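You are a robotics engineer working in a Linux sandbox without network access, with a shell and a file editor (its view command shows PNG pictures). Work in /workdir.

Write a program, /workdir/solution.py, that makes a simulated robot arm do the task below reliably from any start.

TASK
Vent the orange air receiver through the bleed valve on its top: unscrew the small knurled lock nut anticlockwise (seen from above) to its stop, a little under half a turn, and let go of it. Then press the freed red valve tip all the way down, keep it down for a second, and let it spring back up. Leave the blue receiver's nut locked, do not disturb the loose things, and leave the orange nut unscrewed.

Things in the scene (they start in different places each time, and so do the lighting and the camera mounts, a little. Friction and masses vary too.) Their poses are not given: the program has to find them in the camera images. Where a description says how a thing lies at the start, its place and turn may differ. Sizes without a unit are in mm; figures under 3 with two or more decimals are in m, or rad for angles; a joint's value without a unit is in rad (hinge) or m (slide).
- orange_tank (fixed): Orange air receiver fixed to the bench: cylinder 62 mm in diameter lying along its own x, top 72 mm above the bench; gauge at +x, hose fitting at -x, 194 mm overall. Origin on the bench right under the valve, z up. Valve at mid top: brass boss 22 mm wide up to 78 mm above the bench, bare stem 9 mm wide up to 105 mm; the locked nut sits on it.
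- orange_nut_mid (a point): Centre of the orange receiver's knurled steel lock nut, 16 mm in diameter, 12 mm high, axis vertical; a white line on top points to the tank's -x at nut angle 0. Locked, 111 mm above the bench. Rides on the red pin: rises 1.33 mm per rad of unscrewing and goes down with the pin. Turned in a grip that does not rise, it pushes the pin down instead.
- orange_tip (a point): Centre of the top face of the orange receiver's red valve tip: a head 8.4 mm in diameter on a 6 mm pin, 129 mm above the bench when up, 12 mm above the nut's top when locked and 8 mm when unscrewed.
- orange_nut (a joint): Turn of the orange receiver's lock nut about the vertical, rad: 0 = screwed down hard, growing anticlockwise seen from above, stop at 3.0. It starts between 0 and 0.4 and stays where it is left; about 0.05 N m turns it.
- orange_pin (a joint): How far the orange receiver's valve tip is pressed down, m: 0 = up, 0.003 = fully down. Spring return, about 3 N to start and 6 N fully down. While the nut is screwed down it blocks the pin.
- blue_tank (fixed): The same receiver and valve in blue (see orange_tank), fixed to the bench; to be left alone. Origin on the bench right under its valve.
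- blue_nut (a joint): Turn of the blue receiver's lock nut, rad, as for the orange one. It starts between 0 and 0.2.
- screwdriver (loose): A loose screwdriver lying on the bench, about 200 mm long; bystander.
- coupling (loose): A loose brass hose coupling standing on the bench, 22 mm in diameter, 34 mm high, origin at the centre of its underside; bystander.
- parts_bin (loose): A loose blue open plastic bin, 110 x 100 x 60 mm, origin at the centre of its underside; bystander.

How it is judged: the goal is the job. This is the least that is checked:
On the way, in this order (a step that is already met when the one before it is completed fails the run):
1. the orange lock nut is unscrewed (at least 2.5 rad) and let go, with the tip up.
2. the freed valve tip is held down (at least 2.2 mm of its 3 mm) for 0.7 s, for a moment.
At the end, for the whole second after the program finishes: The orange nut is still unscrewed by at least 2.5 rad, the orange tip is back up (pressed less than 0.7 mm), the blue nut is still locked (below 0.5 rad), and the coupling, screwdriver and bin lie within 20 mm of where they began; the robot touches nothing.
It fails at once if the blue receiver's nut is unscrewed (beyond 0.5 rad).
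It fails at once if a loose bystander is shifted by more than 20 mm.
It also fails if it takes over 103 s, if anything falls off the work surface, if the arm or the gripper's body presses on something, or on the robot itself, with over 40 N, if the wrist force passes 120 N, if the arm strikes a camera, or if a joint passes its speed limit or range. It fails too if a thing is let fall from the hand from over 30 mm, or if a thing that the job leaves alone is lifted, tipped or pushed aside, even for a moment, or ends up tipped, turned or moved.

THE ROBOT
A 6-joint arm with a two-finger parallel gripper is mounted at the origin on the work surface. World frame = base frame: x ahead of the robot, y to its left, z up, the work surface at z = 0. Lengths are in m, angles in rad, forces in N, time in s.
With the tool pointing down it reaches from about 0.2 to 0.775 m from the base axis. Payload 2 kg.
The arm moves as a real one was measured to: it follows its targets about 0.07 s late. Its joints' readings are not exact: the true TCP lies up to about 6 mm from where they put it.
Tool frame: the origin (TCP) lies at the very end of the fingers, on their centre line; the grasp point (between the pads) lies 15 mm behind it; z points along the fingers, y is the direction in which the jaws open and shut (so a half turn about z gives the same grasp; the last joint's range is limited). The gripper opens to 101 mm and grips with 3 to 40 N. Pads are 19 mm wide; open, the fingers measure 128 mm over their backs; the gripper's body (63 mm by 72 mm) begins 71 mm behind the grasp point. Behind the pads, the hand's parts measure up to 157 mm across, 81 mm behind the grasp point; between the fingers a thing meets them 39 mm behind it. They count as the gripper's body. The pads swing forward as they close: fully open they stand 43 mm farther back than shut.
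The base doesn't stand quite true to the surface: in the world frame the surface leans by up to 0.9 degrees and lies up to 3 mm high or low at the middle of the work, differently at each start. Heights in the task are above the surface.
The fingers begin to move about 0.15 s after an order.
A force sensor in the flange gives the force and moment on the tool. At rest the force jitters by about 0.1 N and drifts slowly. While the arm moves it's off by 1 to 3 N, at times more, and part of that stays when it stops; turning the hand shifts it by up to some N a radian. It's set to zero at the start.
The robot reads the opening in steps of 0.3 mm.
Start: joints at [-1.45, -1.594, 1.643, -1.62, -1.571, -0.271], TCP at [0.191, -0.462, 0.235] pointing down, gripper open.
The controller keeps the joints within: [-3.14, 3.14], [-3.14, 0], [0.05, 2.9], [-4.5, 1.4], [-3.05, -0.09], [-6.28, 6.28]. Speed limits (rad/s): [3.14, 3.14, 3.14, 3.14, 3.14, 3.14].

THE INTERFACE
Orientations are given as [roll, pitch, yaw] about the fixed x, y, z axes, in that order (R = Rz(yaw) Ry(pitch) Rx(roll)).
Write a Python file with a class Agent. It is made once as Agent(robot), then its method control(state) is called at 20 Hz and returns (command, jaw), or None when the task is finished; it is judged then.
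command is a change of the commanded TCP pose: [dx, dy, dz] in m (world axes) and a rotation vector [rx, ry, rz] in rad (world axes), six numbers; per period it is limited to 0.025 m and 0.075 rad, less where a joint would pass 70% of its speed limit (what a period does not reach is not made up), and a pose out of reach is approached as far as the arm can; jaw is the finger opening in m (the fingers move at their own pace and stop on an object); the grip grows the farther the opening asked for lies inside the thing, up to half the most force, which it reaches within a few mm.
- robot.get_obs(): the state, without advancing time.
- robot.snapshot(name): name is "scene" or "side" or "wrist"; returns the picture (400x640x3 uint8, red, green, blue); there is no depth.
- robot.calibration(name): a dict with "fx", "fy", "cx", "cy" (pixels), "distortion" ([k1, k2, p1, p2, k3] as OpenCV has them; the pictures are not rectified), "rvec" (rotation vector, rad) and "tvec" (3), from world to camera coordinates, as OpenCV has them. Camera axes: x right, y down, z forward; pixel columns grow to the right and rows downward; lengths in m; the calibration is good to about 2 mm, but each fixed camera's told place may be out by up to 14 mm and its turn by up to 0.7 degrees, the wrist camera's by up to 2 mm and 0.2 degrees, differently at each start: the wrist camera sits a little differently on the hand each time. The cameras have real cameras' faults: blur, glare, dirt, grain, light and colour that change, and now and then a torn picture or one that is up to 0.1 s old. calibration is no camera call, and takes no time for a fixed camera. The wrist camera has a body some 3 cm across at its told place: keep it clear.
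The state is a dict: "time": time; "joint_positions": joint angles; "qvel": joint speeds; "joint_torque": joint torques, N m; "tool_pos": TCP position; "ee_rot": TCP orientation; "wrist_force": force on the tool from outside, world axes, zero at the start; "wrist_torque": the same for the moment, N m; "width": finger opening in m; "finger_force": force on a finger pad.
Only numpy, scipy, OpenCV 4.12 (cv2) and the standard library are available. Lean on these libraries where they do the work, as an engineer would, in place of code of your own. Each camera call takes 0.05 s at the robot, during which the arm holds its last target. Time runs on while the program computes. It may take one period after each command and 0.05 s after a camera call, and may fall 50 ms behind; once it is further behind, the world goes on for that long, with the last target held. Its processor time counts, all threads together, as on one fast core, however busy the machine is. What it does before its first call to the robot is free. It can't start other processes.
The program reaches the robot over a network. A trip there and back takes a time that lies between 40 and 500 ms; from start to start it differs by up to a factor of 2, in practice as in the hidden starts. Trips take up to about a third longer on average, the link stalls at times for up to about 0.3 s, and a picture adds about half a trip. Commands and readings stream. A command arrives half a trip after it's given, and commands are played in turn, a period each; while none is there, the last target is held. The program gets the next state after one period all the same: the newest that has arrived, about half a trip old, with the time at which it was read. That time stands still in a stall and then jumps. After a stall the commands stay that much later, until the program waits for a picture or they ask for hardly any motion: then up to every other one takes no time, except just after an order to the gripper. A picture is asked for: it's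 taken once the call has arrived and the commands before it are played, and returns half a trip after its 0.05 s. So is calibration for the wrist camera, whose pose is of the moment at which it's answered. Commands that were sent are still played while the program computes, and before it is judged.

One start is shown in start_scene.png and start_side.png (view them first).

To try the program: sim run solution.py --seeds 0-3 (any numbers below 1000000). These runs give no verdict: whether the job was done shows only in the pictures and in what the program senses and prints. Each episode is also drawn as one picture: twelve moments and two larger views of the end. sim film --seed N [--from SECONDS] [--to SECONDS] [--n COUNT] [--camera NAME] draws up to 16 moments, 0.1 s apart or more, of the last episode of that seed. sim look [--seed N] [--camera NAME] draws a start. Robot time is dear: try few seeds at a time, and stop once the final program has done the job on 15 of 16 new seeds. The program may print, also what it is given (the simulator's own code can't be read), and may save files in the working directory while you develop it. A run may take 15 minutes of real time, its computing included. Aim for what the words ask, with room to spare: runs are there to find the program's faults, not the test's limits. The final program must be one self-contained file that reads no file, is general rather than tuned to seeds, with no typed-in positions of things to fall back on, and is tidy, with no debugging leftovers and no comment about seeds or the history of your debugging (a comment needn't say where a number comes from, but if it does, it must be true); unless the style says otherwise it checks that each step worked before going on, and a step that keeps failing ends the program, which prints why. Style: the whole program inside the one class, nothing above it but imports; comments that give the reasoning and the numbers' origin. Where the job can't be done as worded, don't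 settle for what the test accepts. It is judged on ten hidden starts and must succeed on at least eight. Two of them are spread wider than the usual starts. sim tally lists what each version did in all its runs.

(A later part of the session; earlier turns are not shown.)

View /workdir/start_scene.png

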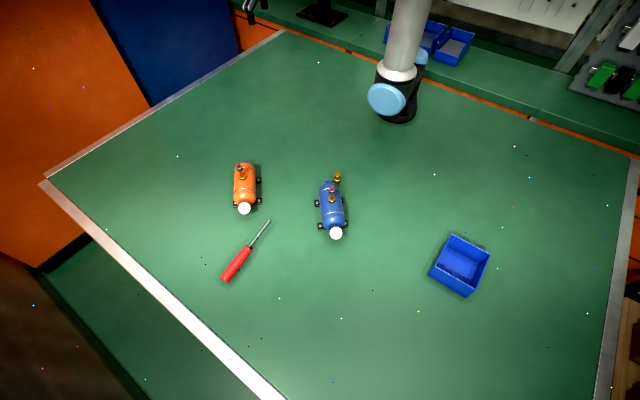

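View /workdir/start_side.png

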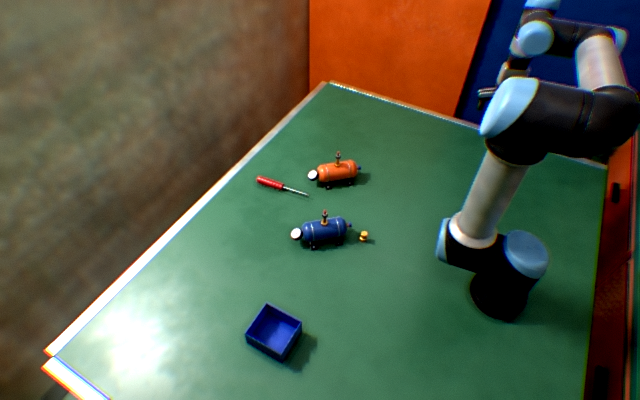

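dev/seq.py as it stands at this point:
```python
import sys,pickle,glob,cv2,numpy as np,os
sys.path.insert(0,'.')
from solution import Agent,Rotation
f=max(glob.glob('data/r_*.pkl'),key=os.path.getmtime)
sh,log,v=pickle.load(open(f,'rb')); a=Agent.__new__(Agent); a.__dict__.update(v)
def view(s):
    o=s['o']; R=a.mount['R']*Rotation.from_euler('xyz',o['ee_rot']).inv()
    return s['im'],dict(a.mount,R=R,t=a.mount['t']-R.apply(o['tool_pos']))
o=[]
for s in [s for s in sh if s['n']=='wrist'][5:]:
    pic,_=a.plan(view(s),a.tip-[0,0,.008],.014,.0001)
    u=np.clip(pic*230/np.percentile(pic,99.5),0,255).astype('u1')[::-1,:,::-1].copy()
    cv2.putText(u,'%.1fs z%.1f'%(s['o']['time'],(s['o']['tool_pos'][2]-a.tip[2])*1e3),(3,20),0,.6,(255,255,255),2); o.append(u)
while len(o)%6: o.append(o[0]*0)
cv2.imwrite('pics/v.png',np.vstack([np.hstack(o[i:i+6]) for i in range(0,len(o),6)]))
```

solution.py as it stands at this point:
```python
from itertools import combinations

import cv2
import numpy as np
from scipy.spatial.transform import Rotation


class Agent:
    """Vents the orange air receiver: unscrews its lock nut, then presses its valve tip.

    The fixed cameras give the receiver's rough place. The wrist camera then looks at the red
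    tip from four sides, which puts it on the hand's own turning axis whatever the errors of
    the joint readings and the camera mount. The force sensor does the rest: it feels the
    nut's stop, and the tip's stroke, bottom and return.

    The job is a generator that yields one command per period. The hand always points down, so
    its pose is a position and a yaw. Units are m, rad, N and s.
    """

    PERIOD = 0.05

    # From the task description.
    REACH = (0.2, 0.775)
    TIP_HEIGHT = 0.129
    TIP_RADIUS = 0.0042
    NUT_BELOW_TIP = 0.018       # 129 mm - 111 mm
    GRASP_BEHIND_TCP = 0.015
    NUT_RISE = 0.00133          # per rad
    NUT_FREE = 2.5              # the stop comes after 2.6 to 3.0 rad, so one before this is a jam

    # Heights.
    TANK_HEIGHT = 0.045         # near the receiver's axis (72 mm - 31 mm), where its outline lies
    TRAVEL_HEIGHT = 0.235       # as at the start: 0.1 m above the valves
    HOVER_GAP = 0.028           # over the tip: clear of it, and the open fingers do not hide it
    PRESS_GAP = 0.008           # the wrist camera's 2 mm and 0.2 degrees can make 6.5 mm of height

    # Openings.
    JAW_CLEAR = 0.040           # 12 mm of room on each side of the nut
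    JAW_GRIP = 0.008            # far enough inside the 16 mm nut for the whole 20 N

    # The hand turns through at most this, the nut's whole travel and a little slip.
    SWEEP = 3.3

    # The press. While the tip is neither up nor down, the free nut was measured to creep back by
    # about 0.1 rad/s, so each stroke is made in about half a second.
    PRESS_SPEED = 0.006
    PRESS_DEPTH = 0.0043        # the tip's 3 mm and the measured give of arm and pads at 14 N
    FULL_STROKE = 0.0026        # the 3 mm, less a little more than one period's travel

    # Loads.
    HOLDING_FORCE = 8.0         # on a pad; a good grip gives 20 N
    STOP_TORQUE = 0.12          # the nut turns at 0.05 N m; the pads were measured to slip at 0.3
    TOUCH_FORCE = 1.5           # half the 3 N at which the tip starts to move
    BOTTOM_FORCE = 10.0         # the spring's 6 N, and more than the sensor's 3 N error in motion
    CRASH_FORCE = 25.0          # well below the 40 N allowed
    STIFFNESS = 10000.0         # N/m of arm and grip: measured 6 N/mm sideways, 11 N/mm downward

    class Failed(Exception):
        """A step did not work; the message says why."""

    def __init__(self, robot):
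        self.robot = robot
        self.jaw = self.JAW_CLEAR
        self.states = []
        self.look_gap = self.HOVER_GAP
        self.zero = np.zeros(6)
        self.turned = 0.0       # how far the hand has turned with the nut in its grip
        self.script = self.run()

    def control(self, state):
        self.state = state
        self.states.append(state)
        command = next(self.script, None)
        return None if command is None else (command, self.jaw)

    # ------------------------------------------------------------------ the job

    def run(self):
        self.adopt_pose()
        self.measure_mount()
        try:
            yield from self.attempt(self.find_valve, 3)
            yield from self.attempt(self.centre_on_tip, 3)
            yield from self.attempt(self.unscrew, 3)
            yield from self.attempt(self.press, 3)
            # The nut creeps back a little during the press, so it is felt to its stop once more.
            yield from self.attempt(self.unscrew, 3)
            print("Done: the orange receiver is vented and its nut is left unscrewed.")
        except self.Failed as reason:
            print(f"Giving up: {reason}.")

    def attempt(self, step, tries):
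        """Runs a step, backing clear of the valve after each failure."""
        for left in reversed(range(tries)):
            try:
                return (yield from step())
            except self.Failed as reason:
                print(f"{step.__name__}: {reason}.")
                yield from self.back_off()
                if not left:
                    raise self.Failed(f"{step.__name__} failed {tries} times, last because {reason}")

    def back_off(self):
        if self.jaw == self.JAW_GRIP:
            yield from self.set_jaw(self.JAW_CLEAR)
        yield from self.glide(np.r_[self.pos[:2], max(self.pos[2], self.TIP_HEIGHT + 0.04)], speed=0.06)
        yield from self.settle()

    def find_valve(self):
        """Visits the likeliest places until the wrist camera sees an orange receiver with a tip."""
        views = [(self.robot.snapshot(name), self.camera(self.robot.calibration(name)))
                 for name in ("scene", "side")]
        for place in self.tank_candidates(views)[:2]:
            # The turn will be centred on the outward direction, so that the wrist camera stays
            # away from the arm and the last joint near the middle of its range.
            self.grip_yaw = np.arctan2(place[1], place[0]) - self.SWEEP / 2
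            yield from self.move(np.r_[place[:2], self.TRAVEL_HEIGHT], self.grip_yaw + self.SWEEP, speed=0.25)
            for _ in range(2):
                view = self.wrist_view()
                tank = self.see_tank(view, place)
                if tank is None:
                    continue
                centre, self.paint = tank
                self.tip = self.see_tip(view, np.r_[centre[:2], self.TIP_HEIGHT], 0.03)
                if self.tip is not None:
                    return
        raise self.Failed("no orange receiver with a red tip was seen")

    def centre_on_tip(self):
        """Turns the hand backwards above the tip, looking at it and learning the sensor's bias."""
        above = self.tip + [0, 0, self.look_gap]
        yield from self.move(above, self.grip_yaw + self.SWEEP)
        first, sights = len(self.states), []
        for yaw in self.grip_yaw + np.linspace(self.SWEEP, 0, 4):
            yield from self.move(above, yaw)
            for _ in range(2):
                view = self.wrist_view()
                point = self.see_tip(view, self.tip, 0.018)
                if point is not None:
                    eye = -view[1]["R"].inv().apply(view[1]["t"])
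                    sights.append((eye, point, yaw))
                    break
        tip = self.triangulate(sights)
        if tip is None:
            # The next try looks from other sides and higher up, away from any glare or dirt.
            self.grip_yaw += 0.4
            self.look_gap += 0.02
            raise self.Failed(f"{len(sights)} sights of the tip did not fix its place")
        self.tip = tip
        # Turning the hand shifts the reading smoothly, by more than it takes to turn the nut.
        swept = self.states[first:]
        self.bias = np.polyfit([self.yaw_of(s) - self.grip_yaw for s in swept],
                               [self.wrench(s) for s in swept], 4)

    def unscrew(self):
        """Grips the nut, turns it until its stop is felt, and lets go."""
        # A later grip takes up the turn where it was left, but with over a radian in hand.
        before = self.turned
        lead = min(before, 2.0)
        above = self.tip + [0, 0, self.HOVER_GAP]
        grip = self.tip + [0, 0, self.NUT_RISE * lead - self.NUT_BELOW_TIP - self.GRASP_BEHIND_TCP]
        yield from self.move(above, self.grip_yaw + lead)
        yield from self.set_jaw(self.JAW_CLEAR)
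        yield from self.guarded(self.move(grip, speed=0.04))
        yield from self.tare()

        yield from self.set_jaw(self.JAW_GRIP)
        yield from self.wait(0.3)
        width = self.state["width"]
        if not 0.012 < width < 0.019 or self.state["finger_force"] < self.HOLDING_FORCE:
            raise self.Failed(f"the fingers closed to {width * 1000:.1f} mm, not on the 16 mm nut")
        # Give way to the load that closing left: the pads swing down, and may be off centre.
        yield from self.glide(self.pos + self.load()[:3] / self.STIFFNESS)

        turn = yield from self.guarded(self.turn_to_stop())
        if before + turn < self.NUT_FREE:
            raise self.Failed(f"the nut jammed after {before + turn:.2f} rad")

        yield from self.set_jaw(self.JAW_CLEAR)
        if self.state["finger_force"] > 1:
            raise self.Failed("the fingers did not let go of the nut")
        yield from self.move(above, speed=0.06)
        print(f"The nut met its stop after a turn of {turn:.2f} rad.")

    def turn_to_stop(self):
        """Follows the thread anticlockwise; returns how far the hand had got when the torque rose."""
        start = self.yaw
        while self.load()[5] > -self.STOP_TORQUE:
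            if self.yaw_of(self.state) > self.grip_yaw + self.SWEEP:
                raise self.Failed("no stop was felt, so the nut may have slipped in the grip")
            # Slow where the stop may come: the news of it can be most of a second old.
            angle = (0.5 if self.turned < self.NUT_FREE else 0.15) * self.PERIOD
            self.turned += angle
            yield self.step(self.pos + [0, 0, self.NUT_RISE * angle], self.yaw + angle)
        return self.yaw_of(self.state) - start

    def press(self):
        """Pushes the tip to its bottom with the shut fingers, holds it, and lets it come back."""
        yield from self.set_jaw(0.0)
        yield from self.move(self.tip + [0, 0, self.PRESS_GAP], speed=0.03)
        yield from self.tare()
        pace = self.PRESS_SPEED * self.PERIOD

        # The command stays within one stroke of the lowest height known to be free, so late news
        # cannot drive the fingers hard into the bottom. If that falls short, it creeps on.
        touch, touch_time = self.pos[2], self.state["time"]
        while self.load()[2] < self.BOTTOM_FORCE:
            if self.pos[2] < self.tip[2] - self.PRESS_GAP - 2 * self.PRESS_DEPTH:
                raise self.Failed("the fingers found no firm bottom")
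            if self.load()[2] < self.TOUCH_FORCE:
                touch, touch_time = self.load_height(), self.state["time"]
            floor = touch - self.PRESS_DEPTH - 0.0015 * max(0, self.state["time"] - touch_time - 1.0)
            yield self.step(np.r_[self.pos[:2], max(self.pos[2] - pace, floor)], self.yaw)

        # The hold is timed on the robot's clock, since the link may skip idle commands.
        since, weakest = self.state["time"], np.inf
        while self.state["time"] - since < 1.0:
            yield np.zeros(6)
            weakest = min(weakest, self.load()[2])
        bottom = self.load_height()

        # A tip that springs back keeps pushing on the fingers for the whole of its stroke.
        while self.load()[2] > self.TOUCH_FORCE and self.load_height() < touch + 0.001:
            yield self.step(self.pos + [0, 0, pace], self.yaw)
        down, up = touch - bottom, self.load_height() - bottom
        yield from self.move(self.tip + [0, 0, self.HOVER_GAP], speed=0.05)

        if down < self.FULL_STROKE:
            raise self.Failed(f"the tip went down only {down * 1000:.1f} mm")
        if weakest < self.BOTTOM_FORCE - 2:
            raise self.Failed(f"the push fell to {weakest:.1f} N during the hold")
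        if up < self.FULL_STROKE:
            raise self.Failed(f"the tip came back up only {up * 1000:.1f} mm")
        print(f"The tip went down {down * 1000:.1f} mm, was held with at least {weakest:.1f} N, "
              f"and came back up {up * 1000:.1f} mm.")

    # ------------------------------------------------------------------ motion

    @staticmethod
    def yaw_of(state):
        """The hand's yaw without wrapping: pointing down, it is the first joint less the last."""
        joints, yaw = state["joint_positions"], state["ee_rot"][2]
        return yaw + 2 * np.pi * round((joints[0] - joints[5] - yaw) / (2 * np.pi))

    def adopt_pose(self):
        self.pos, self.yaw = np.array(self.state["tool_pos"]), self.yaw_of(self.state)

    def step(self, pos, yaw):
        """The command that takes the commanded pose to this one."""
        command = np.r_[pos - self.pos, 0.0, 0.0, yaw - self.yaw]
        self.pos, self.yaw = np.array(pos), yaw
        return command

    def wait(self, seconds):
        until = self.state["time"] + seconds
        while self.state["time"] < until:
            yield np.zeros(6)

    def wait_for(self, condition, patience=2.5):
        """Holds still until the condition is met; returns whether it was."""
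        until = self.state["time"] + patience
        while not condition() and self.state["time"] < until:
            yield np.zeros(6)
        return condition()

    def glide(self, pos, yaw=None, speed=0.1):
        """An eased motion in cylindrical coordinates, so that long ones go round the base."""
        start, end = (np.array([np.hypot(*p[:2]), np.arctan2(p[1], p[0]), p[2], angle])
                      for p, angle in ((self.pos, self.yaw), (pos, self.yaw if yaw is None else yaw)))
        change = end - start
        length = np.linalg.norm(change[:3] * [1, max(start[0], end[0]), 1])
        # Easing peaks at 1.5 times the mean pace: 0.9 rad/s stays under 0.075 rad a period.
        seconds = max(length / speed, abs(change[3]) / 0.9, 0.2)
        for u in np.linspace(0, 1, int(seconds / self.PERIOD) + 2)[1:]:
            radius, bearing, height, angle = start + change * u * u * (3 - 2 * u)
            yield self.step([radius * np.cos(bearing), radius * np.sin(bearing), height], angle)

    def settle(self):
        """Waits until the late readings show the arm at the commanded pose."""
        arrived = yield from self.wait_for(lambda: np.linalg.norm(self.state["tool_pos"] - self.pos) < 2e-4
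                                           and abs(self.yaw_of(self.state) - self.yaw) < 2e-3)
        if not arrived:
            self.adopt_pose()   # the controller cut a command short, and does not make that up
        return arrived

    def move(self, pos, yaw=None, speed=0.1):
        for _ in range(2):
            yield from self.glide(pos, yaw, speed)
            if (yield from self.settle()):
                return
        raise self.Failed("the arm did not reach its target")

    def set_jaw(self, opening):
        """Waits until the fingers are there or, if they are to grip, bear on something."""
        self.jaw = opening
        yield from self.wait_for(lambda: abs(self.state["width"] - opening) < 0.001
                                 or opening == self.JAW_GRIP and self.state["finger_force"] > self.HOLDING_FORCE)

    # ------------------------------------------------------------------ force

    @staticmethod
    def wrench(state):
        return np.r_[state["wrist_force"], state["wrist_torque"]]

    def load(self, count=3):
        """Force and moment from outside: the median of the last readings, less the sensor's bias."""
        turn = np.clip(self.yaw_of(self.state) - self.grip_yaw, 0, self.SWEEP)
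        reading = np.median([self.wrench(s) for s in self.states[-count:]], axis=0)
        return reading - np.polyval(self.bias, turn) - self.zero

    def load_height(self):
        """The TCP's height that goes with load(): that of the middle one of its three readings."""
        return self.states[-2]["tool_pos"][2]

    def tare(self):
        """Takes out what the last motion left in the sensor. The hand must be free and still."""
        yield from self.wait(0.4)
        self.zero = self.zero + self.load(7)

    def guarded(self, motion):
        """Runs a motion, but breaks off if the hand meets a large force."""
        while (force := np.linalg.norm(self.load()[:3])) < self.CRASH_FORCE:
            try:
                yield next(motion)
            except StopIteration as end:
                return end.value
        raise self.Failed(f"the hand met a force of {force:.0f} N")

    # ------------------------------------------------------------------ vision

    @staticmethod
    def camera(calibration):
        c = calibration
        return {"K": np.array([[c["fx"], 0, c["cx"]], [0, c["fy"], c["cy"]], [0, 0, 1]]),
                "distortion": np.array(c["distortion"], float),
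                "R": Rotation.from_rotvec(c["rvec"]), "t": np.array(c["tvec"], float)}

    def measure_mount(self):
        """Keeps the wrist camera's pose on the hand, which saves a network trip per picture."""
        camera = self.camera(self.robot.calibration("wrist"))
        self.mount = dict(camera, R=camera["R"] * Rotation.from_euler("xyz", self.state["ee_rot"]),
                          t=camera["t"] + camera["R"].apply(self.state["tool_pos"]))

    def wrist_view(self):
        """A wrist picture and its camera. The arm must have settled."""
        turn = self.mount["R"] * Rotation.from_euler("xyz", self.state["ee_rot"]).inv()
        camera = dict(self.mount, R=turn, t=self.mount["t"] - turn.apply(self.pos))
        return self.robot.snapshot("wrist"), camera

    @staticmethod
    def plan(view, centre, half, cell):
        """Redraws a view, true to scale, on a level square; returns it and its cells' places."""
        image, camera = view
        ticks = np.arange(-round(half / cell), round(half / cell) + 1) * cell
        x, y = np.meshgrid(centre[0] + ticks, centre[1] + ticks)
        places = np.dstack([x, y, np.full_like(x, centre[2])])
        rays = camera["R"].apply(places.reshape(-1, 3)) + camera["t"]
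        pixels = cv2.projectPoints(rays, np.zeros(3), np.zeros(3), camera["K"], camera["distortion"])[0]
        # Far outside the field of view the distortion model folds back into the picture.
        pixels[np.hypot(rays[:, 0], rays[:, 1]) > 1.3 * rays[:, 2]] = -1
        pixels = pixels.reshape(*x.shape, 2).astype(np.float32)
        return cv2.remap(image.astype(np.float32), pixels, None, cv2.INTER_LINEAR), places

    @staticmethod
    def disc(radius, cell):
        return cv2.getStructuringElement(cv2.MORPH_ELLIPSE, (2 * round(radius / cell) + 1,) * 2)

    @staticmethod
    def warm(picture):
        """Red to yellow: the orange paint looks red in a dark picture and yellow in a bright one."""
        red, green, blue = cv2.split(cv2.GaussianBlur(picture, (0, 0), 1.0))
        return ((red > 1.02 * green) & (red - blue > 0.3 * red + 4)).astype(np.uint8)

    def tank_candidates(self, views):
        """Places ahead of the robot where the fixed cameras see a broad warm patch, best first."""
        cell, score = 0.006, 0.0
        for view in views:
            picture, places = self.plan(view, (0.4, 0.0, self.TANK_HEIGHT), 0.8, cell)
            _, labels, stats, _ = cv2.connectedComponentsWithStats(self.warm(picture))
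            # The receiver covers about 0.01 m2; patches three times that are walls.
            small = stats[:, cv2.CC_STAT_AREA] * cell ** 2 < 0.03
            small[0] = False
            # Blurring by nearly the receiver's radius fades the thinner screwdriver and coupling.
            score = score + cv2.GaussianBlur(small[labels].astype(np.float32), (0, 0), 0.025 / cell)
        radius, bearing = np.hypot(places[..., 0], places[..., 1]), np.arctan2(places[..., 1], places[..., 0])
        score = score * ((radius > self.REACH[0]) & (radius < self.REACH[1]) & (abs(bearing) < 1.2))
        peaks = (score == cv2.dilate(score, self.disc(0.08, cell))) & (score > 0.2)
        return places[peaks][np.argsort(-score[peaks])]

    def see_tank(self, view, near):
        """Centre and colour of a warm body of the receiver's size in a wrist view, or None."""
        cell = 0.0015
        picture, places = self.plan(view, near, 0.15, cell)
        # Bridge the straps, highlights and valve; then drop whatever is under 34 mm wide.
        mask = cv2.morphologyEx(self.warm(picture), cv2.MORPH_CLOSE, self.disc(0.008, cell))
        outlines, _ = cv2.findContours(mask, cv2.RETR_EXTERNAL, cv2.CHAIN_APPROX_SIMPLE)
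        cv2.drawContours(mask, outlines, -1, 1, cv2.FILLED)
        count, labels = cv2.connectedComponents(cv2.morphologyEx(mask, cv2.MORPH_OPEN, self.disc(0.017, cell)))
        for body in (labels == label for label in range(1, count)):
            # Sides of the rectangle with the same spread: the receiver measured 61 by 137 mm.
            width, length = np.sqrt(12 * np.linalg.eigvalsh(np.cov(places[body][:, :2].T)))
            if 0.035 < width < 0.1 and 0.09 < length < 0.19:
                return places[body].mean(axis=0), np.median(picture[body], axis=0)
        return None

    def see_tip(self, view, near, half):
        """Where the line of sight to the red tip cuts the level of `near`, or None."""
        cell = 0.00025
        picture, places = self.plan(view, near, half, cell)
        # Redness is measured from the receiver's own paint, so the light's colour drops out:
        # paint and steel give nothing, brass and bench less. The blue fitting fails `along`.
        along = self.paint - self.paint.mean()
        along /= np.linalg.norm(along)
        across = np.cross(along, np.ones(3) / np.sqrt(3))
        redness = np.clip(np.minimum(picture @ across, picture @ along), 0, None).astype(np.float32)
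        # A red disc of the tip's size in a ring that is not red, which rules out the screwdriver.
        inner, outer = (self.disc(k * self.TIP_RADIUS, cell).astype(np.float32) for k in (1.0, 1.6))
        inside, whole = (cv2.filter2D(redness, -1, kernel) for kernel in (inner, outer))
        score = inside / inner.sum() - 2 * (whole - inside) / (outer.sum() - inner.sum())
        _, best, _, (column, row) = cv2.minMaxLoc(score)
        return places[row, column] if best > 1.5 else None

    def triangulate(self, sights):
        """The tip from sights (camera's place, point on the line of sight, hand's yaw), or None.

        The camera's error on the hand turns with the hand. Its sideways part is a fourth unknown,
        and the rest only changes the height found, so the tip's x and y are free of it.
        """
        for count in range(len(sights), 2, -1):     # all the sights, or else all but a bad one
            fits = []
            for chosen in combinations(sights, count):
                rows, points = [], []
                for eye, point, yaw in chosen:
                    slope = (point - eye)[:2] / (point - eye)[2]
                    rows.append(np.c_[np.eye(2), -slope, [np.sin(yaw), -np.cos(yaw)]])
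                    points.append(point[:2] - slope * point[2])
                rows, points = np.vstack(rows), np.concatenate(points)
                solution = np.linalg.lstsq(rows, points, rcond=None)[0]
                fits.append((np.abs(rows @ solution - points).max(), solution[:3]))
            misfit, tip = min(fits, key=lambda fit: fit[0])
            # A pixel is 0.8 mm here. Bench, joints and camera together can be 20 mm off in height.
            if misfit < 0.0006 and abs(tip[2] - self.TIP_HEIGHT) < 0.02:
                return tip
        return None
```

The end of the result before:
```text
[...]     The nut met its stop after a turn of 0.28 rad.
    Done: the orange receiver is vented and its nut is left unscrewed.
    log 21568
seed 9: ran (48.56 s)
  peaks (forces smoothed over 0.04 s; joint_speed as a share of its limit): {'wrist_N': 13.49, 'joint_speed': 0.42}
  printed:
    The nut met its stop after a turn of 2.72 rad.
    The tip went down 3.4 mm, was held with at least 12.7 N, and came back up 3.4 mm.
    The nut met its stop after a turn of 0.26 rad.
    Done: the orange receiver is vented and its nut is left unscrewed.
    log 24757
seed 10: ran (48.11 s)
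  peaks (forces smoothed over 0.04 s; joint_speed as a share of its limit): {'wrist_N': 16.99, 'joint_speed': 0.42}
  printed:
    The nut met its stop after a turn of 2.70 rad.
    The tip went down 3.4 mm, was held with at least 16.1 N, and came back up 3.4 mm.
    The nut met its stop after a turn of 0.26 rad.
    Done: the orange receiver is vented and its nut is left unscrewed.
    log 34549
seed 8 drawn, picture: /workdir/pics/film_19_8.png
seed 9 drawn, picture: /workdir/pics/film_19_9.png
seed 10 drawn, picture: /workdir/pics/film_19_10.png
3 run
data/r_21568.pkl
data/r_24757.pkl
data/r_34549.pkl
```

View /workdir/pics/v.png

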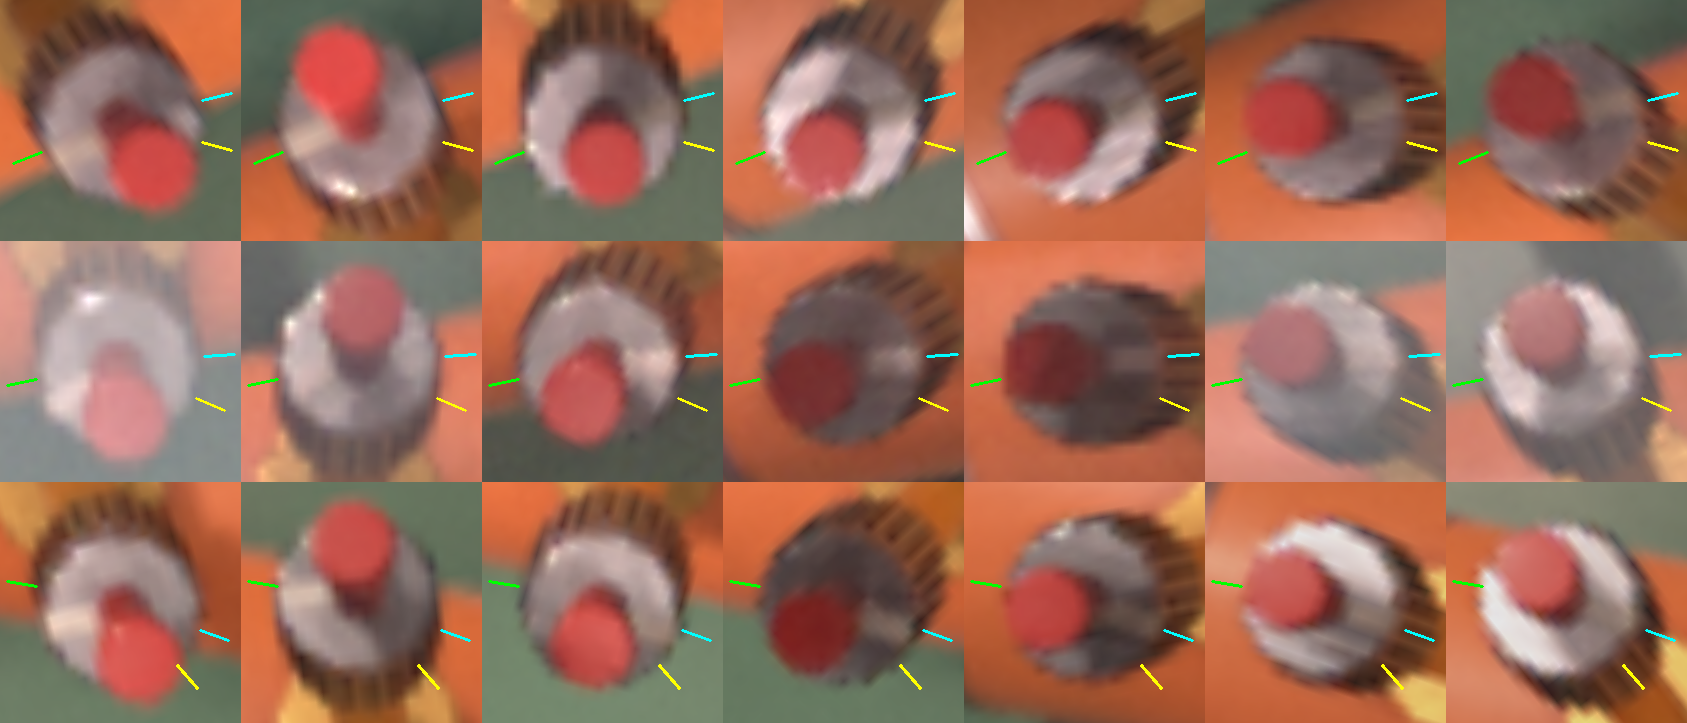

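```bash
cd /workdir; python3 - <<'EOF'
s=open('solution.py').read()
old=s[s.index("            yield from self.move(np.r_[place[:2], self.TRAVEL_HEIGHT]"):s.index("                tank = self.see_tank(view, place)")]
s=s.replace(old,'''            for turn in (self.SWEEP, self.SWEEP / 2):   # glare seldom spoils both sides
                yield from self.move(np.r_[place[:2], self.TRAVEL_HEIGHT], self.grip_yaw + turn, speed=0.25)
                view = self.wrist_view()
''')
s=s.replace('''    # The press. While the tip is neither up nor down, the free nut was measured to creep back by
    # about 0.1 rad/s, so each stroke is made in about half a second.
''','''    # The press. The free nut creeps back while the tip is neither up nor down: a press was measured
    # to cost it over 0.5 rad with slow strokes, and about 0.25 rad with strokes of half a second.
''')
open('solution.py','w').write(s)
EOF
cat > dev/stress.py <<'EOF'
import sys,pickle,glob,cv2,numpy as np
sys.path.insert(0,'.')
from solution import Agent,Rotation
rng=np.random.default_rng(0)
D={'none':lambda x:x,'dark.3':lambda x:x*.3+rng.normal(0,2,x.shape),'bright1.7':lambda x:x*1.7,'haze.35':lambda x:x*.65+.35*230,'haze.55':lambda x:x*.45+.55*230,
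'blur1.5':lambda x:cv2.GaussianBlur(x,(0,0),1.5),'blur2.5':lambda x:cv2.GaussianBlur(x,(0,0),2.5),'noise12':lambda x:x+rng.normal(0,12,x.shape),'warm':lambda x:x*[1.2,1,.8],'cold':lambda x:x*[.8,1,1.2],'green':lambda x:x*[.9,1.15,.9],'pink':lambda x:x*[1.1,.87,1.1]}
for name,d in D.items():
    out=[]
    for f in sorted(glob.glob('data/r_*.pkl')):
        sh,log,v=pickle.load(open(f,'rb')); a=Agent.__new__(Agent); a.__dict__.update(v); true=a.tip
        deg=lambda im:np.clip(d(im.astype('f4')),0,255).astype('u1')
        def view(s):
            o=s['o']; R=a.mount['R']*Rotation.from_euler('xyz',o['ee_rot']).inv()
            return deg(s['im']),dict(a.mount,R=R,t=a.mount['t']-R.apply(o['tool_pos']))
        by={s['n']:s for s in sh}
        c=a.tank_candidates([(deg(by[n]['im']),a.camera(by['cal_'+n]['c'])) for n in('scene','side')])
        r='cand %3.0f '%(np.linalg.norm((c[0]-true)[:2])*1e3) if len(c) else 'NOCAND '
        W=[s for s in sh if s['n']=='wrist']; v0=view(W[0])
        t=a.see_tank(v0,np.r_[W[0]['o']['tool_pos'][:2],.045])
        if t is None: out.append(r+'NOTANK'); continue
        a.paint=t[1]; tip=a.see_tip(v0,np.r_[t[0][:2],.129],.03)
        if tip is None: out.append(r+'NOTIP'); continue
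        S=[]
        for s in W[1:5]:
            vv=view(s); p=a.see_tip(vv,tip,.018)
            if p is not None: S.append((-vv[1]['R'].inv().apply(vv[1]['t']),p,a.yaw_of(s['o'])))
        p=a.triangulate(S); out.append(r+('NOFIT%d'%len(S) if p is None else 'n%d xy %.2f z %+.1f'%(len(S),np.linalg.norm((p-true)[:2])*1e3,(p-true)[2]*1e3)))
    print('%-10s'%name,' | '.join(out))
EOF
python3 dev/stress.py
```

```text
none       cand   8 n4 xy 0.11 z +0.0 | cand  20 n4 xy 0.08 z +0.1 | cand  17 n4 xy 0.02 z -0.1
dark.3     cand  14 n4 xy 0.04 z +0.1 | cand  20 n4 xy 0.15 z +0.0 | cand  17 n4 xy 0.08 z -0.1
bright1.7  cand  12 n4 xy 0.10 z -0.5 | cand  22 n4 xy 0.04 z +0.1 | cand  19 n4 xy 0.31 z -0.3
haze.35    cand   8 n4 xy 0.04 z +0.1 | cand  20 n4 xy 0.09 z +0.0 | cand  17 n4 xy 0.11 z -0.1
haze.55    cand   3 NOTANK | cand  14 NOTANK | cand  23 NOTANK
blur1.5    cand   8 n4 xy 0.14 z -0.2 | cand  20 n4 xy 0.16 z +0.1 | cand  19 n4 xy 0.17 z -0.7
blur2.5    cand   8 NOTIP | cand  20 NOTIP | cand  19 n3 xy 0.10 z -1.5
noise12    cand   8 n4 xy 0.17 z -0.4 | cand  20 n4 xy 0.52 z +0.6 | cand  19 n4 xy 0.19 z -0.5
warm       cand  12 NOTANK | cand  20 NOTANK | cand  22 NOTANK
cold       cand   9 n4 xy 0.09 z +0.0 | cand  14 n4 xy 0.29 z -0.6 | cand  19 n4 xy 0.02 z -0.1
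green      cand   4 n4 xy 0.03 z -0.1 | cand  14 n3 xy 0.49 z -0.5 | cand  19 n4 xy 0.14 z -0.5
pink       cand   8 NOFIT3 | cand  20 NOTIP | cand  17 NOFIT3
```

```bash
cd /workdir; python3 - <<'EOF'
s=open('solution.py').read()
s=s.replace('''        # Bridge the straps, highlights and valve; then drop whatever is under 34 mm wide.
        mask = cv2.morphologyEx(self.warm(picture), cv2.MORPH_CLOSE, self.disc(0.008, cell))
''','''        # The bench fills most of the square and the receiver a tenth of it, so splitting halfway
        # between these two percentiles follows any haze or colour cast.
        red, green, blue = cv2.split(cv2.GaussianBlur(picture, (0, 0), 1.0))
        warmth = (red - green) / (red + green + blue + 20)
        mask = (warmth > np.percentile(warmth, [40, 96]).mean()).astype(np.uint8)
        # Bridge the straps, highlights and valve; then drop whatever is under 34 mm wide.
        mask = cv2.morphologyEx(mask, cv2.MORPH_CLOSE, self.disc(0.008, cell))
''')
a=s.index('    @staticmethod\n    def warm('); b=s.index('    def tank_candidates')
s=s[:a]+s[b:]
s=s.replace('''            _, labels, stats, _ = cv2.connectedComponentsWithStats(self.warm(picture))
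''','''            # Red to yellow: the paint looks red in a dark picture and yellow in a bright one.
            red, green, blue = cv2.split(cv2.GaussianBlur(picture, (0, 0), 1.0))
            warm = (red > 1.02 * green) & (red - blue > 0.3 * red + 4)
            _, labels, stats, _ = cv2.connectedComponentsWithStats(warm.astype(np.uint8))
''')
s=s.replace("inside / inner.sum() - 2 * (whole","inside / inner.sum() - 1.5 * (whole")
s=s.replace("if best > 1.5 else None","if best > 1.0 else None")
open('solution.py','w').write(s)
EOF
python3 dev/stress.py
python3 - <<'EOF'
import sys,pickle,glob,cv2,numpy as np
sys.path.insert(0,'/workdir')
from solution import Agent,Rotation
# negative checks: wrong places must be rejected; and the darkest log
for f in sorted(glob.glob('/workdir/data/r_*.pkl')):
    sh,log,v=pickle.load(open(f,'rb')); a=Agent.__new__(Agent); a.__dict__.update(v)
    s=[s for s in sh if s['n']=='wrist'][0]; o=s['o']; R=a.mount['R']*Rotation.from_euler('xyz',o['ee_rot']).inv()
    view=(s['im'],dict(a.mount,R=R,t=a.mount['t']-R.apply(o['tool_pos'])))
    res=[]
    for dx in np.arange(-.3,.31,.1):
        for dy in np.arange(-.3,.31,.1):
            t=a.see_tank(view,np.r_[a.tip[:2]+[dx,dy],.045])
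            if t is not None:
                a.paint=t[1]; p=a.see_tip(view,np.r_[t[0][:2],.129],.03)
                if p is not None: res.append(int(np.linalg.norm((p-a.tip)[:2])*1e3))
    print(f,res)
sh,log=pickle.load(open(glob.glob('/workdir/data/ex_*.pkl')[0],'rb'))
W=[s for s in sh if s['n']=='wrist'][1]; view=(W['im'],a.camera(W['c'])); t=a.see_tank(view,[.502,-.274,.045]); a.paint=t[1]; print(t,a.see_tip(view,np.r_[t[0][:2],.129],.03))
EOF
```

```bash
cd /workdir; cat solution.py; awk 'length>110' solution.py | wc -l
```

```text
none       cand   8 n4 xy 0.09 z +0.0 | cand  20 n4 xy 0.06 z -0.3 | cand  17 n4 xy 0.03 z +0.0
dark.3     cand  14 n4 xy 0.05 z +0.0 | cand  20 n4 xy 0.25 z -0.3 | cand  17 n4 xy 0.05 z -0.2
bright1.7  cand  12 n4 xy 0.16 z -0.6 | cand  22 n4 xy 0.07 z +0.0 | cand  19 n4 xy 0.19 z -0.3
haze.35    cand   8 n4 xy 0.13 z -0.1 | cand  20 n4 xy 0.10 z +0.1 | cand  17 n4 xy 0.09 z -0.1
haze.55    cand   3 n4 xy 0.02 z +0.0 | cand  14 n4 xy 0.03 z +0.1 | cand  23 n4 xy 0.04 z -0.0
blur1.5    cand   8 n4 xy 0.14 z -0.3 | cand  20 n4 xy 0.06 z -0.2 | cand  19 n4 xy 0.19 z -0.9
blur2.5    cand   8 n4 xy 0.20 z -0.9 | cand  20 n4 xy 0.16 z -0.2 | cand  19 n4 xy 0.19 z -1.4
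noise12    cand   8 n4 xy 0.14 z -0.2 | cand  20 n4 xy 0.32 z +0.4 | cand  19 n4 xy 0.21 z -0.6
warm       cand  12 n4 xy 0.09 z -0.1 | cand  20 n4 xy 0.18 z -0.6 | cand  22 n4 xy 0.06 z -0.4
cold       cand   9 n4 xy 0.11 z -0.1 | cand  14 n4 xy 0.37 z +0.0 | cand  19 n4 xy 0.11 z -0.1
green      cand   4 n4 xy 0.11 z -0.2 | cand  14 n3 xy 0.45 z -0.3 | cand  19 n4 xy 0.12 z -0.5
pink       cand   8 NOFIT4 | cand  20 NOFIT3 | cand  17 NOFIT4
/workdir/data/r_21568.pkl [244, 244, 0, 0, 0, 244, 244, 1, 0, 0, 244, 0, 1, 1, 268, 268]
/workdir/data/r_24757.pkl [190, 79, 3, 3, 3, 246, 3, 3, 3, 246, 3, 3, 3, 246]
/workdir/data/r_34549.pkl [219, 219, 219, 0, 0, 0, 0, 0, 0, 219, 219, 0, 0, 0, 249]
(array([ 0.50193249, -0.27413781,  0.045     ]), array([77.69922, 42.48535, 25.59375], dtype=float32)) [ 0.50468249 -0.27413781  0.129     ]
/workdir/solution.py:415: RuntimeWarning: invalid value encountered in divide
  along /= np.linalg.norm(along)
```

```text
from itertools import combinations

import cv2
import numpy as np
from scipy.spatial.transform import Rotation


class Agent:
    """Vents the orange air receiver: unscrews its lock nut, then presses its valve tip.

    The fixed cameras give the receiver's rough place. The wrist camera then looks at the red
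    tip from four sides, which puts it on the hand's own turning axis whatever the errors of
    the joint readings and the camera mount. The force sensor does the rest: it feels the
    nut's stop, and the tip's stroke, bottom and return.

    The job is a generator that yields one command per period. The hand always points down, so
    its pose is a position and a yaw. Units are m, rad, N and s.
    """

    PERIOD = 0.05

    # From the task description.
    REACH = (0.2, 0.775)
    TIP_HEIGHT = 0.129
    TIP_RADIUS = 0.0042
    NUT_BELOW_TIP = 0.018       # 129 mm - 111 mm
    GRASP_BEHIND_TCP = 0.015
    NUT_RISE = 0.00133          # per rad
    NUT_FREE = 2.5              # the stop comes after 2.6 to 3.0 rad, so one before this is a jam

    # Heights.
    TANK_HEIGHT = 0.045         # near the receiver's axis (72 mm - 31 mm), where its outline lies
    TRAVEL_HEIGHT = 0.235       # as at the start: 0.1 m above the valves
    HOVER_GAP = 0.028           # over the tip: clear of it, and the open fingers do not hide it
    PRESS_GAP = 0.008           # the wrist camera's 2 mm and 0.2 degrees can make 6.5 mm of height

    # Openings.
    JAW_CLEAR = 0.040           # 12 mm of room on each side of the nut
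    JAW_GRIP = 0.008            # far enough inside the 16 mm nut for the whole 20 N

    # The hand turns through at most this, the nut's whole travel and a little slip.
    SWEEP = 3.3

    # The press. The free nut creeps back while the tip is neither up nor down: a press was measured
    # to cost it over 0.5 rad with slow strokes, and about 0.25 rad with strokes of half a second.
    PRESS_SPEED = 0.006
    PRESS_DEPTH = 0.0043        # the tip's 3 mm and the measured give of arm and pads at 14 N
    FULL_STROKE = 0.0026        # the 3 mm, less a little more than one period's travel

    # Loads.
    HOLDING_FORCE = 8.0         # on a pad; a good grip gives 20 N
    STOP_TORQUE = 0.12          # the nut turns at 0.05 N m; the pads were measured to slip at 0.3
    TOUCH_FORCE = 1.5           # half the 3 N at which the tip starts to move
    BOTTOM_FORCE = 10.0         # the spring's 6 N, and more than the sensor's 3 N error in motion
    CRASH_FORCE = 25.0          # well below the 40 N allowed
    STIFFNESS = 10000.0         # N/m of arm and grip: measured 6 N/mm sideways, 11 N/mm downward

    class Failed(Exception):
        """A step did not work; the message says why."""

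    def __init__(self, robot):
        self.robot = robot
        self.jaw = self.JAW_CLEAR
        self.states = []
        self.look_gap = self.HOVER_GAP
        self.zero = np.zeros(6)
        self.turned = 0.0       # how far the hand has turned with the nut in its grip
        self.script = self.run()

    def control(self, state):
        self.state = state
        self.states.append(state)
        command = next(self.script, None)
        return None if command is None else (command, self.jaw)

    # ------------------------------------------------------------------ the job

    def run(self):
        self.adopt_pose()
        self.measure_mount()
        try:
            yield from self.attempt(self.find_valve, 3)
            yield from self.attempt(self.centre_on_tip, 3)
            yield from self.attempt(self.unscrew, 3)
            yield from self.attempt(self.press, 3)
            # The nut creeps back a little during the press, so it is felt to its stop once more.
            yield from self.attempt(self.unscrew, 3)
            print("Done: the orange receiver is vented and its nut is left unscrewed.")
        except self.Failed as reason:
            print(f"Giving up: {reason}.")

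    def attempt(self, step, tries):
        """Runs a step, backing clear of the valve after each failure."""
        for left in reversed(range(tries)):
            try:
                return (yield from step())
            except self.Failed as reason:
                print(f"{step.__name__}: {reason}.")
                yield from self.back_off()
                if not left:
                    raise self.Failed(f"{step.__name__} failed {tries} times, last because {reason}")

    def back_off(self):
        if self.jaw == self.JAW_GRIP:
            yield from self.set_jaw(self.JAW_CLEAR)
        yield from self.glide(np.r_[self.pos[:2], max(self.pos[2], self.TIP_HEIGHT + 0.04)], speed=0.06)
        yield from self.settle()

    def find_valve(self):
        """Visits the likeliest places until the wrist camera sees an orange receiver with a tip."""
        views = [(self.robot.snapshot(name), self.camera(self.robot.calibration(name)))
                 for name in ("scene", "side")]
        for place in self.tank_candidates(views)[:2]:
            # The turn will be centred on the outward direction, so that the wrist camera stays
            # away from the arm and the last joint near the middle of its range.
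            self.grip_yaw = np.arctan2(place[1], place[0]) - self.SWEEP / 2
            for turn in (self.SWEEP, self.SWEEP / 2):   # glare seldom spoils both sides
                yield from self.move(np.r_[place[:2], self.TRAVEL_HEIGHT], self.grip_yaw + turn, speed=0.25)
                view = self.wrist_view()
                tank = self.see_tank(view, place)
                if tank is None:
                    continue
                centre, self.paint = tank
                self.tip = self.see_tip(view, np.r_[centre[:2], self.TIP_HEIGHT], 0.03)
                if self.tip is not None:
                    return
        raise self.Failed("no orange receiver with a red tip was seen")

    def centre_on_tip(self):
        """Turns the hand backwards above the tip, looking at it and learning the sensor's bias."""
        above = self.tip + [0, 0, self.look_gap]
        yield from self.move(above, self.grip_yaw + self.SWEEP)
        first, sights = len(self.states), []
        for yaw in self.grip_yaw + np.linspace(self.SWEEP, 0, 4):
            yield from self.move(above, yaw)
            for _ in range(2):
                view = self.wrist_view()
                point = self.see_tip(view, self.tip, 0.018)
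                if point is not None:
                    eye = -view[1]["R"].inv().apply(view[1]["t"])
                    sights.append((eye, point, yaw))
                    break
        tip = self.triangulate(sights)
        if tip is None:
            # The next try looks from other sides and higher up, away from any glare or dirt.
            self.grip_yaw += 0.4
            self.look_gap += 0.02
            raise self.Failed(f"{len(sights)} sights of the tip did not fix its place")
        self.tip = tip
        # Turning the hand shifts the reading smoothly, by more than it takes to turn the nut.
        swept = self.states[first:]
        self.bias = np.polyfit([self.yaw_of(s) - self.grip_yaw for s in swept],
                               [self.wrench(s) for s in swept], 4)

    def unscrew(self):
        """Grips the nut, turns it until its stop is felt, and lets go."""
        # A later grip takes up the turn where it was left, but with over a radian in hand.
        before = self.turned
        lead = min(before, 2.0)
        above = self.tip + [0, 0, self.HOVER_GAP]
        grip = self.tip + [0, 0, self.NUT_RISE * lead - self.NUT_BELOW_TIP - self.GRASP_BEHIND_TCP]
        yield from self.move(above, self.grip_yaw + lead)
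        yield from self.set_jaw(self.JAW_CLEAR)
        yield from self.guarded(self.move(grip, speed=0.04))
        yield from self.tare()

        yield from self.set_jaw(self.JAW_GRIP)
        yield from self.wait(0.3)
        width = self.state["width"]
        if not 0.012 < width < 0.019 or self.state["finger_force"] < self.HOLDING_FORCE:
            raise self.Failed(f"the fingers closed to {width * 1000:.1f} mm, not on the 16 mm nut")
        # Give way to the load that closing left: the pads swing down, and may be off centre.
        yield from self.glide(self.pos + self.load()[:3] / self.STIFFNESS)

        turn = yield from self.guarded(self.turn_to_stop())
        if before + turn < self.NUT_FREE:
            raise self.Failed(f"the nut jammed after {before + turn:.2f} rad")

        yield from self.set_jaw(self.JAW_CLEAR)
        if self.state["finger_force"] > 1:
            raise self.Failed("the fingers did not let go of the nut")
        yield from self.move(above, speed=0.06)
        print(f"The nut met its stop after a turn of {turn:.2f} rad.")

    def turn_to_stop(self):
        """Follows the thread anticlockwise; returns how far the hand had got when the torque rose."""
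        start = self.yaw
        while self.load()[5] > -self.STOP_TORQUE:
            if self.yaw_of(self.state) > self.grip_yaw + self.SWEEP:
                raise self.Failed("no stop was felt, so the nut may have slipped in the grip")
            # Slow where the stop may come: the news of it can be most of a second old.
            angle = (0.5 if self.turned < self.NUT_FREE else 0.15) * self.PERIOD
            self.turned += angle
            yield self.step(self.pos + [0, 0, self.NUT_RISE * angle], self.yaw + angle)
        return self.yaw_of(self.state) - start

    def press(self):
        """Pushes the tip to its bottom with the shut fingers, holds it, and lets it come back."""
        yield from self.set_jaw(0.0)
        yield from self.move(self.tip + [0, 0, self.PRESS_GAP], speed=0.03)
        yield from self.tare()
        pace = self.PRESS_SPEED * self.PERIOD

        # The command stays within one stroke of the lowest height known to be free, so late news
        # cannot drive the fingers hard into the bottom. If that falls short, it creeps on.
        touch, touch_time = self.pos[2], self.state["time"]
        while self.load()[2] < self.BOTTOM_FORCE:
            if self.pos[2] < self.tip[2] - self.PRESS_GAP - 2 * self.PRESS_DEPTH:
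                raise self.Failed("the fingers found no firm bottom")
            if self.load()[2] < self.TOUCH_FORCE:
                touch, touch_time = self.load_height(), self.state["time"]
            floor = touch - self.PRESS_DEPTH - 0.0015 * max(0, self.state["time"] - touch_time - 1.0)
            yield self.step(np.r_[self.pos[:2], max(self.pos[2] - pace, floor)], self.yaw)

        # The hold is timed on the robot's clock, since the link may skip idle commands.
        since, weakest = self.state["time"], np.inf
        while self.state["time"] - since < 1.0:
            yield np.zeros(6)
            weakest = min(weakest, self.load()[2])
        bottom = self.load_height()

        # A tip that springs back keeps pushing on the fingers for the whole of its stroke.
        while self.load()[2] > self.TOUCH_FORCE and self.load_height() < touch + 0.001:
            yield self.step(self.pos + [0, 0, pace], self.yaw)
        down, up = touch - bottom, self.load_height() - bottom
        yield from self.move(self.tip + [0, 0, self.HOVER_GAP], speed=0.05)

        if down < self.FULL_STROKE:
            raise self.Failed(f"the tip went down only {down * 1000:.1f} mm")
        if weakest < self.BOTTOM_FORCE - 2:
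            raise self.Failed(f"the push fell to {weakest:.1f} N during the hold")
        if up < self.FULL_STROKE:
            raise self.Failed(f"the tip came back up only {up * 1000:.1f} mm")
        print(f"The tip went down {down * 1000:.1f} mm, was held with at least {weakest:.1f} N, "
              f"and came back up {up * 1000:.1f} mm.")

    # ------------------------------------------------------------------ motion

    @staticmethod
    def yaw_of(state):
        """The hand's yaw without wrapping: pointing down, it is the first joint less the last."""
        joints, yaw = state["joint_positions"], state["ee_rot"][2]
        return yaw + 2 * np.pi * round((joints[0] - joints[5] - yaw) / (2 * np.pi))

    def adopt_pose(self):
        self.pos, self.yaw = np.array(self.state["tool_pos"]), self.yaw_of(self.state)

    def step(self, pos, yaw):
        """The command that takes the commanded pose to this one."""
        command = np.r_[pos - self.pos, 0.0, 0.0, yaw - self.yaw]
        self.pos, self.yaw = np.array(pos), yaw
        return command

    def wait(self, seconds):
        until = self.state["time"] + seconds
        while self.state["time"] < until:
            yield np.zeros(6)

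    def wait_for(self, condition, patience=2.5):
        """Holds still until the condition is met; returns whether it was."""
        until = self.state["time"] + patience
        while not condition() and self.state["time"] < until:
            yield np.zeros(6)
        return condition()

    def glide(self, pos, yaw=None, speed=0.1):
        """An eased motion in cylindrical coordinates, so that long ones go round the base."""
        start, end = (np.array([np.hypot(*p[:2]), np.arctan2(p[1], p[0]), p[2], angle])
                      for p, angle in ((self.pos, self.yaw), (pos, self.yaw if yaw is None else yaw)))
        change = end - start
        length = np.linalg.norm(change[:3] * [1, max(start[0], end[0]), 1])
        # Easing peaks at 1.5 times the mean pace: 0.9 rad/s stays under 0.075 rad a period.
        seconds = max(length / speed, abs(change[3]) / 0.9, 0.2)
        for u in np.linspace(0, 1, int(seconds / self.PERIOD) + 2)[1:]:
            radius, bearing, height, angle = start + change * u * u * (3 - 2 * u)
            yield self.step([radius * np.cos(bearing), radius * np.sin(bearing), height], angle)

    def settle(self):
        """Waits until the late readings show the arm at the commanded pose."""
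        arrived = yield from self.wait_for(lambda: np.linalg.norm(self.state["tool_pos"] - self.pos) < 2e-4
                                           and abs(self.yaw_of(self.state) - self.yaw) < 2e-3)
        if not arrived:
            self.adopt_pose()   # the controller cut a command short, and does not make that up
        return arrived

    def move(self, pos, yaw=None, speed=0.1):
        for _ in range(2):
            yield from self.glide(pos, yaw, speed)
            if (yield from self.settle()):
                return
        raise self.Failed("the arm did not reach its target")

    def set_jaw(self, opening):
        """Waits until the fingers are there or, if they are to grip, bear on something."""
        self.jaw = opening
        yield from self.wait_for(lambda: abs(self.state["width"] - opening) < 0.001
                                 or opening == self.JAW_GRIP and self.state["finger_force"] > self.HOLDING_FORCE)

    # ------------------------------------------------------------------ force

    @staticmethod
    def wrench(state):
        return np.r_[state["wrist_force"], state["wrist_torque"]]

    def load(self, count=3):
        """Force and moment from outside: the median of the last readings, less the sensor's bias."""
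        turn = np.clip(self.yaw_of(self.state) - self.grip_yaw, 0, self.SWEEP)
        reading = np.median([self.wrench(s) for s in self.states[-count:]], axis=0)
        return reading - np.polyval(self.bias, turn) - self.zero

    def load_height(self):
        """The TCP's height that goes with load(): that of the middle one of its three readings."""
        return self.states[-2]["tool_pos"][2]

    def tare(self):
        """Takes out what the last motion left in the sensor. The hand must be free and still."""
        yield from self.wait(0.4)
        self.zero = self.zero + self.load(7)

    def guarded(self, motion):
        """Runs a motion, but breaks off if the hand meets a large force."""
        while (force := np.linalg.norm(self.load()[:3])) < self.CRASH_FORCE:
            try:
                yield next(motion)
            except StopIteration as end:
                return end.value
        raise self.Failed(f"the hand met a force of {force:.0f} N")

    # ------------------------------------------------------------------ vision

    @staticmethod
    def camera(calibration):
        c = calibration
        return {"K": np.array([[c["fx"], 0, c["cx"]], [0, c["fy"], c["cy"]], [0, 0, 1]]),
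                "distortion": np.array(c["distortion"], float),
                "R": Rotation.from_rotvec(c["rvec"]), "t": np.array(c["tvec"], float)}

    def measure_mount(self):
        """Keeps the wrist camera's pose on the hand, which saves a network trip per picture."""
        camera = self.camera(self.robot.calibration("wrist"))
        self.mount = dict(camera, R=camera["R"] * Rotation.from_euler("xyz", self.state["ee_rot"]),
                          t=camera["t"] + camera["R"].apply(self.state["tool_pos"]))

    def wrist_view(self):
        """A wrist picture and its camera. The arm must have settled."""
        turn = self.mount["R"] * Rotation.from_euler("xyz", self.state["ee_rot"]).inv()
        camera = dict(self.mount, R=turn, t=self.mount["t"] - turn.apply(self.pos))
        return self.robot.snapshot("wrist"), camera

    @staticmethod
    def plan(view, centre, half, cell):
        """Redraws a view, true to scale, on a level square; returns it and its cells' places."""
        image, camera = view
        ticks = np.arange(-round(half / cell), round(half / cell) + 1) * cell
        x, y = np.meshgrid(centre[0] + ticks, centre[1] + ticks)
        places = np.dstack([x, y, np.full_like(x, centre[2])])
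        rays = camera["R"].apply(places.reshape(-1, 3)) + camera["t"]
        pixels = cv2.projectPoints(rays, np.zeros(3), np.zeros(3), camera["K"], camera["distortion"])[0]
        # Far outside the field of view the distortion model folds back into the picture.
        pixels[np.hypot(rays[:, 0], rays[:, 1]) > 1.3 * rays[:, 2]] = -1
        pixels = pixels.reshape(*x.shape, 2).astype(np.float32)
        return cv2.remap(image.astype(np.float32), pixels, None, cv2.INTER_LINEAR), places

    @staticmethod
    def disc(radius, cell):
        return cv2.getStructuringElement(cv2.MORPH_ELLIPSE, (2 * round(radius / cell) + 1,) * 2)

    def tank_candidates(self, views):
        """Places ahead of the robot where the fixed cameras see a broad warm patch, best first."""
        cell, score = 0.006, 0.0
        for view in views:
            picture, places = self.plan(view, (0.4, 0.0, self.TANK_HEIGHT), 0.8, cell)
            # Red to yellow: the paint looks red in a dark picture and yellow in a bright one.
            red, green, blue = cv2.split(cv2.GaussianBlur(picture, (0, 0), 1.0))
            warm = (red > 1.02 * green) & (red - blue > 0.3 * red + 4)
            _, labels, stats, _ = cv2.connectedComponentsWithStats(warm.astype(np.uint8))
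            # The receiver covers about 0.01 m2; patches three times that are walls.
            small = stats[:, cv2.CC_STAT_AREA] * cell ** 2 < 0.03
            small[0] = False
            # Blurring by nearly the receiver's radius fades the thinner screwdriver and coupling.
            score = score + cv2.GaussianBlur(small[labels].astype(np.float32), (0, 0), 0.025 / cell)
        radius, bearing = np.hypot(places[..., 0], places[..., 1]), np.arctan2(places[..., 1], places[..., 0])
        score = score * ((radius > self.REACH[0]) & (radius < self.REACH[1]) & (abs(bearing) < 1.2))
        peaks = (score == cv2.dilate(score, self.disc(0.08, cell))) & (score > 0.2)
        return places[peaks][np.argsort(-score[peaks])]

    def see_tank(self, view, near):
        """Centre and colour of a warm body of the receiver's size in a wrist view, or None."""
        cell = 0.0015
        picture, places = self.plan(view, near, 0.15, cell)
        # The bench fills most of the square and the receiver a tenth of it, so splitting halfway
        # between these two percentiles follows any haze or colour cast.
        red, green, blue = cv2.split(cv2.GaussianBlur(picture, (0, 0), 1.0))
        warmth = (red - green) / (red + green + blue + 20)
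        mask = (warmth > np.percentile(warmth, [40, 96]).mean()).astype(np.uint8)
        # Bridge the straps, highlights and valve; then drop whatever is under 34 mm wide.
        mask = cv2.morphologyEx(mask, cv2.MORPH_CLOSE, self.disc(0.008, cell))
        outlines, _ = cv2.findContours(mask, cv2.RETR_EXTERNAL, cv2.CHAIN_APPROX_SIMPLE)
        cv2.drawContours(mask, outlines, -1, 1, cv2.FILLED)
        count, labels = cv2.connectedComponents(cv2.morphologyEx(mask, cv2.MORPH_OPEN, self.disc(0.017, cell)))
        for body in (labels == label for label in range(1, count)):
            # Sides of the rectangle with the same spread: the receiver measured 61 by 137 mm.
            width, length = np.sqrt(12 * np.linalg.eigvalsh(np.cov(places[body][:, :2].T)))
            if 0.035 < width < 0.1 and 0.09 < length < 0.19:
                return places[body].mean(axis=0), np.median(picture[body], axis=0)
        return None

    def see_tip(self, view, near, half):
        """Where the line of sight to the red tip cuts the level of `near`, or None."""
        cell = 0.00025
        picture, places = self.plan(view, near, half, cell)
        # Redness is measured from the receiver's own paint, so the light's colour drops out:
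        # paint and steel give nothing, brass and bench less. The blue fitting fails `along`.
        along = self.paint - self.paint.mean()
        along /= np.linalg.norm(along)
        across = np.cross(along, np.ones(3) / np.sqrt(3))
        redness = np.clip(np.minimum(picture @ across, picture @ along), 0, None).astype(np.float32)
        # A red disc of the tip's size in a ring that is not red, which rules out the screwdriver.
        inner, outer = (self.disc(k * self.TIP_RADIUS, cell).astype(np.float32) for k in (1.0, 1.6))
        inside, whole = (cv2.filter2D(redness, -1, kernel) for kernel in (inner, outer))
        score = inside / inner.sum() - 1.5 * (whole - inside) / (outer.sum() - inner.sum())
        _, best, _, (column, row) = cv2.minMaxLoc(score)
        return places[row, column] if best > 1.0 else None

    def triangulate(self, sights):
        """The tip from sights (camera's place, point on the line of sight, hand's yaw), or None.

        The camera's error on the hand turns with the hand. Its sideways part is a fourth unknown,
        and the rest only changes the height found, so the tip's x and y are free of it.
        """
        for count in range(len(sights), 2, -1):     # all the sights, or else all but a bad one
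            fits = []
            for chosen in combinations(sights, count):
                rows, points = [], []
                for eye, point, yaw in chosen:
                    slope = (point - eye)[:2] / (point - eye)[2]
                    rows.append(np.c_[np.eye(2), -slope, [np.sin(yaw), -np.cos(yaw)]])
                    points.append(point[:2] - slope * point[2])
                rows, points = np.vstack(rows), np.concatenate(points)
                solution = np.linalg.lstsq(rows, points, rcond=None)[0]
                fits.append((np.abs(rows @ solution - points).max(), solution[:3]))
            misfit, tip = min(fits, key=lambda fit: fit[0])
            # A pixel is 0.8 mm here. Bench, joints and camera together can be 20 mm off in height.
            if misfit < 0.0006 and abs(tip[2] - self.TIP_HEIGHT) < 0.02:
                return tip
        return None
2
```

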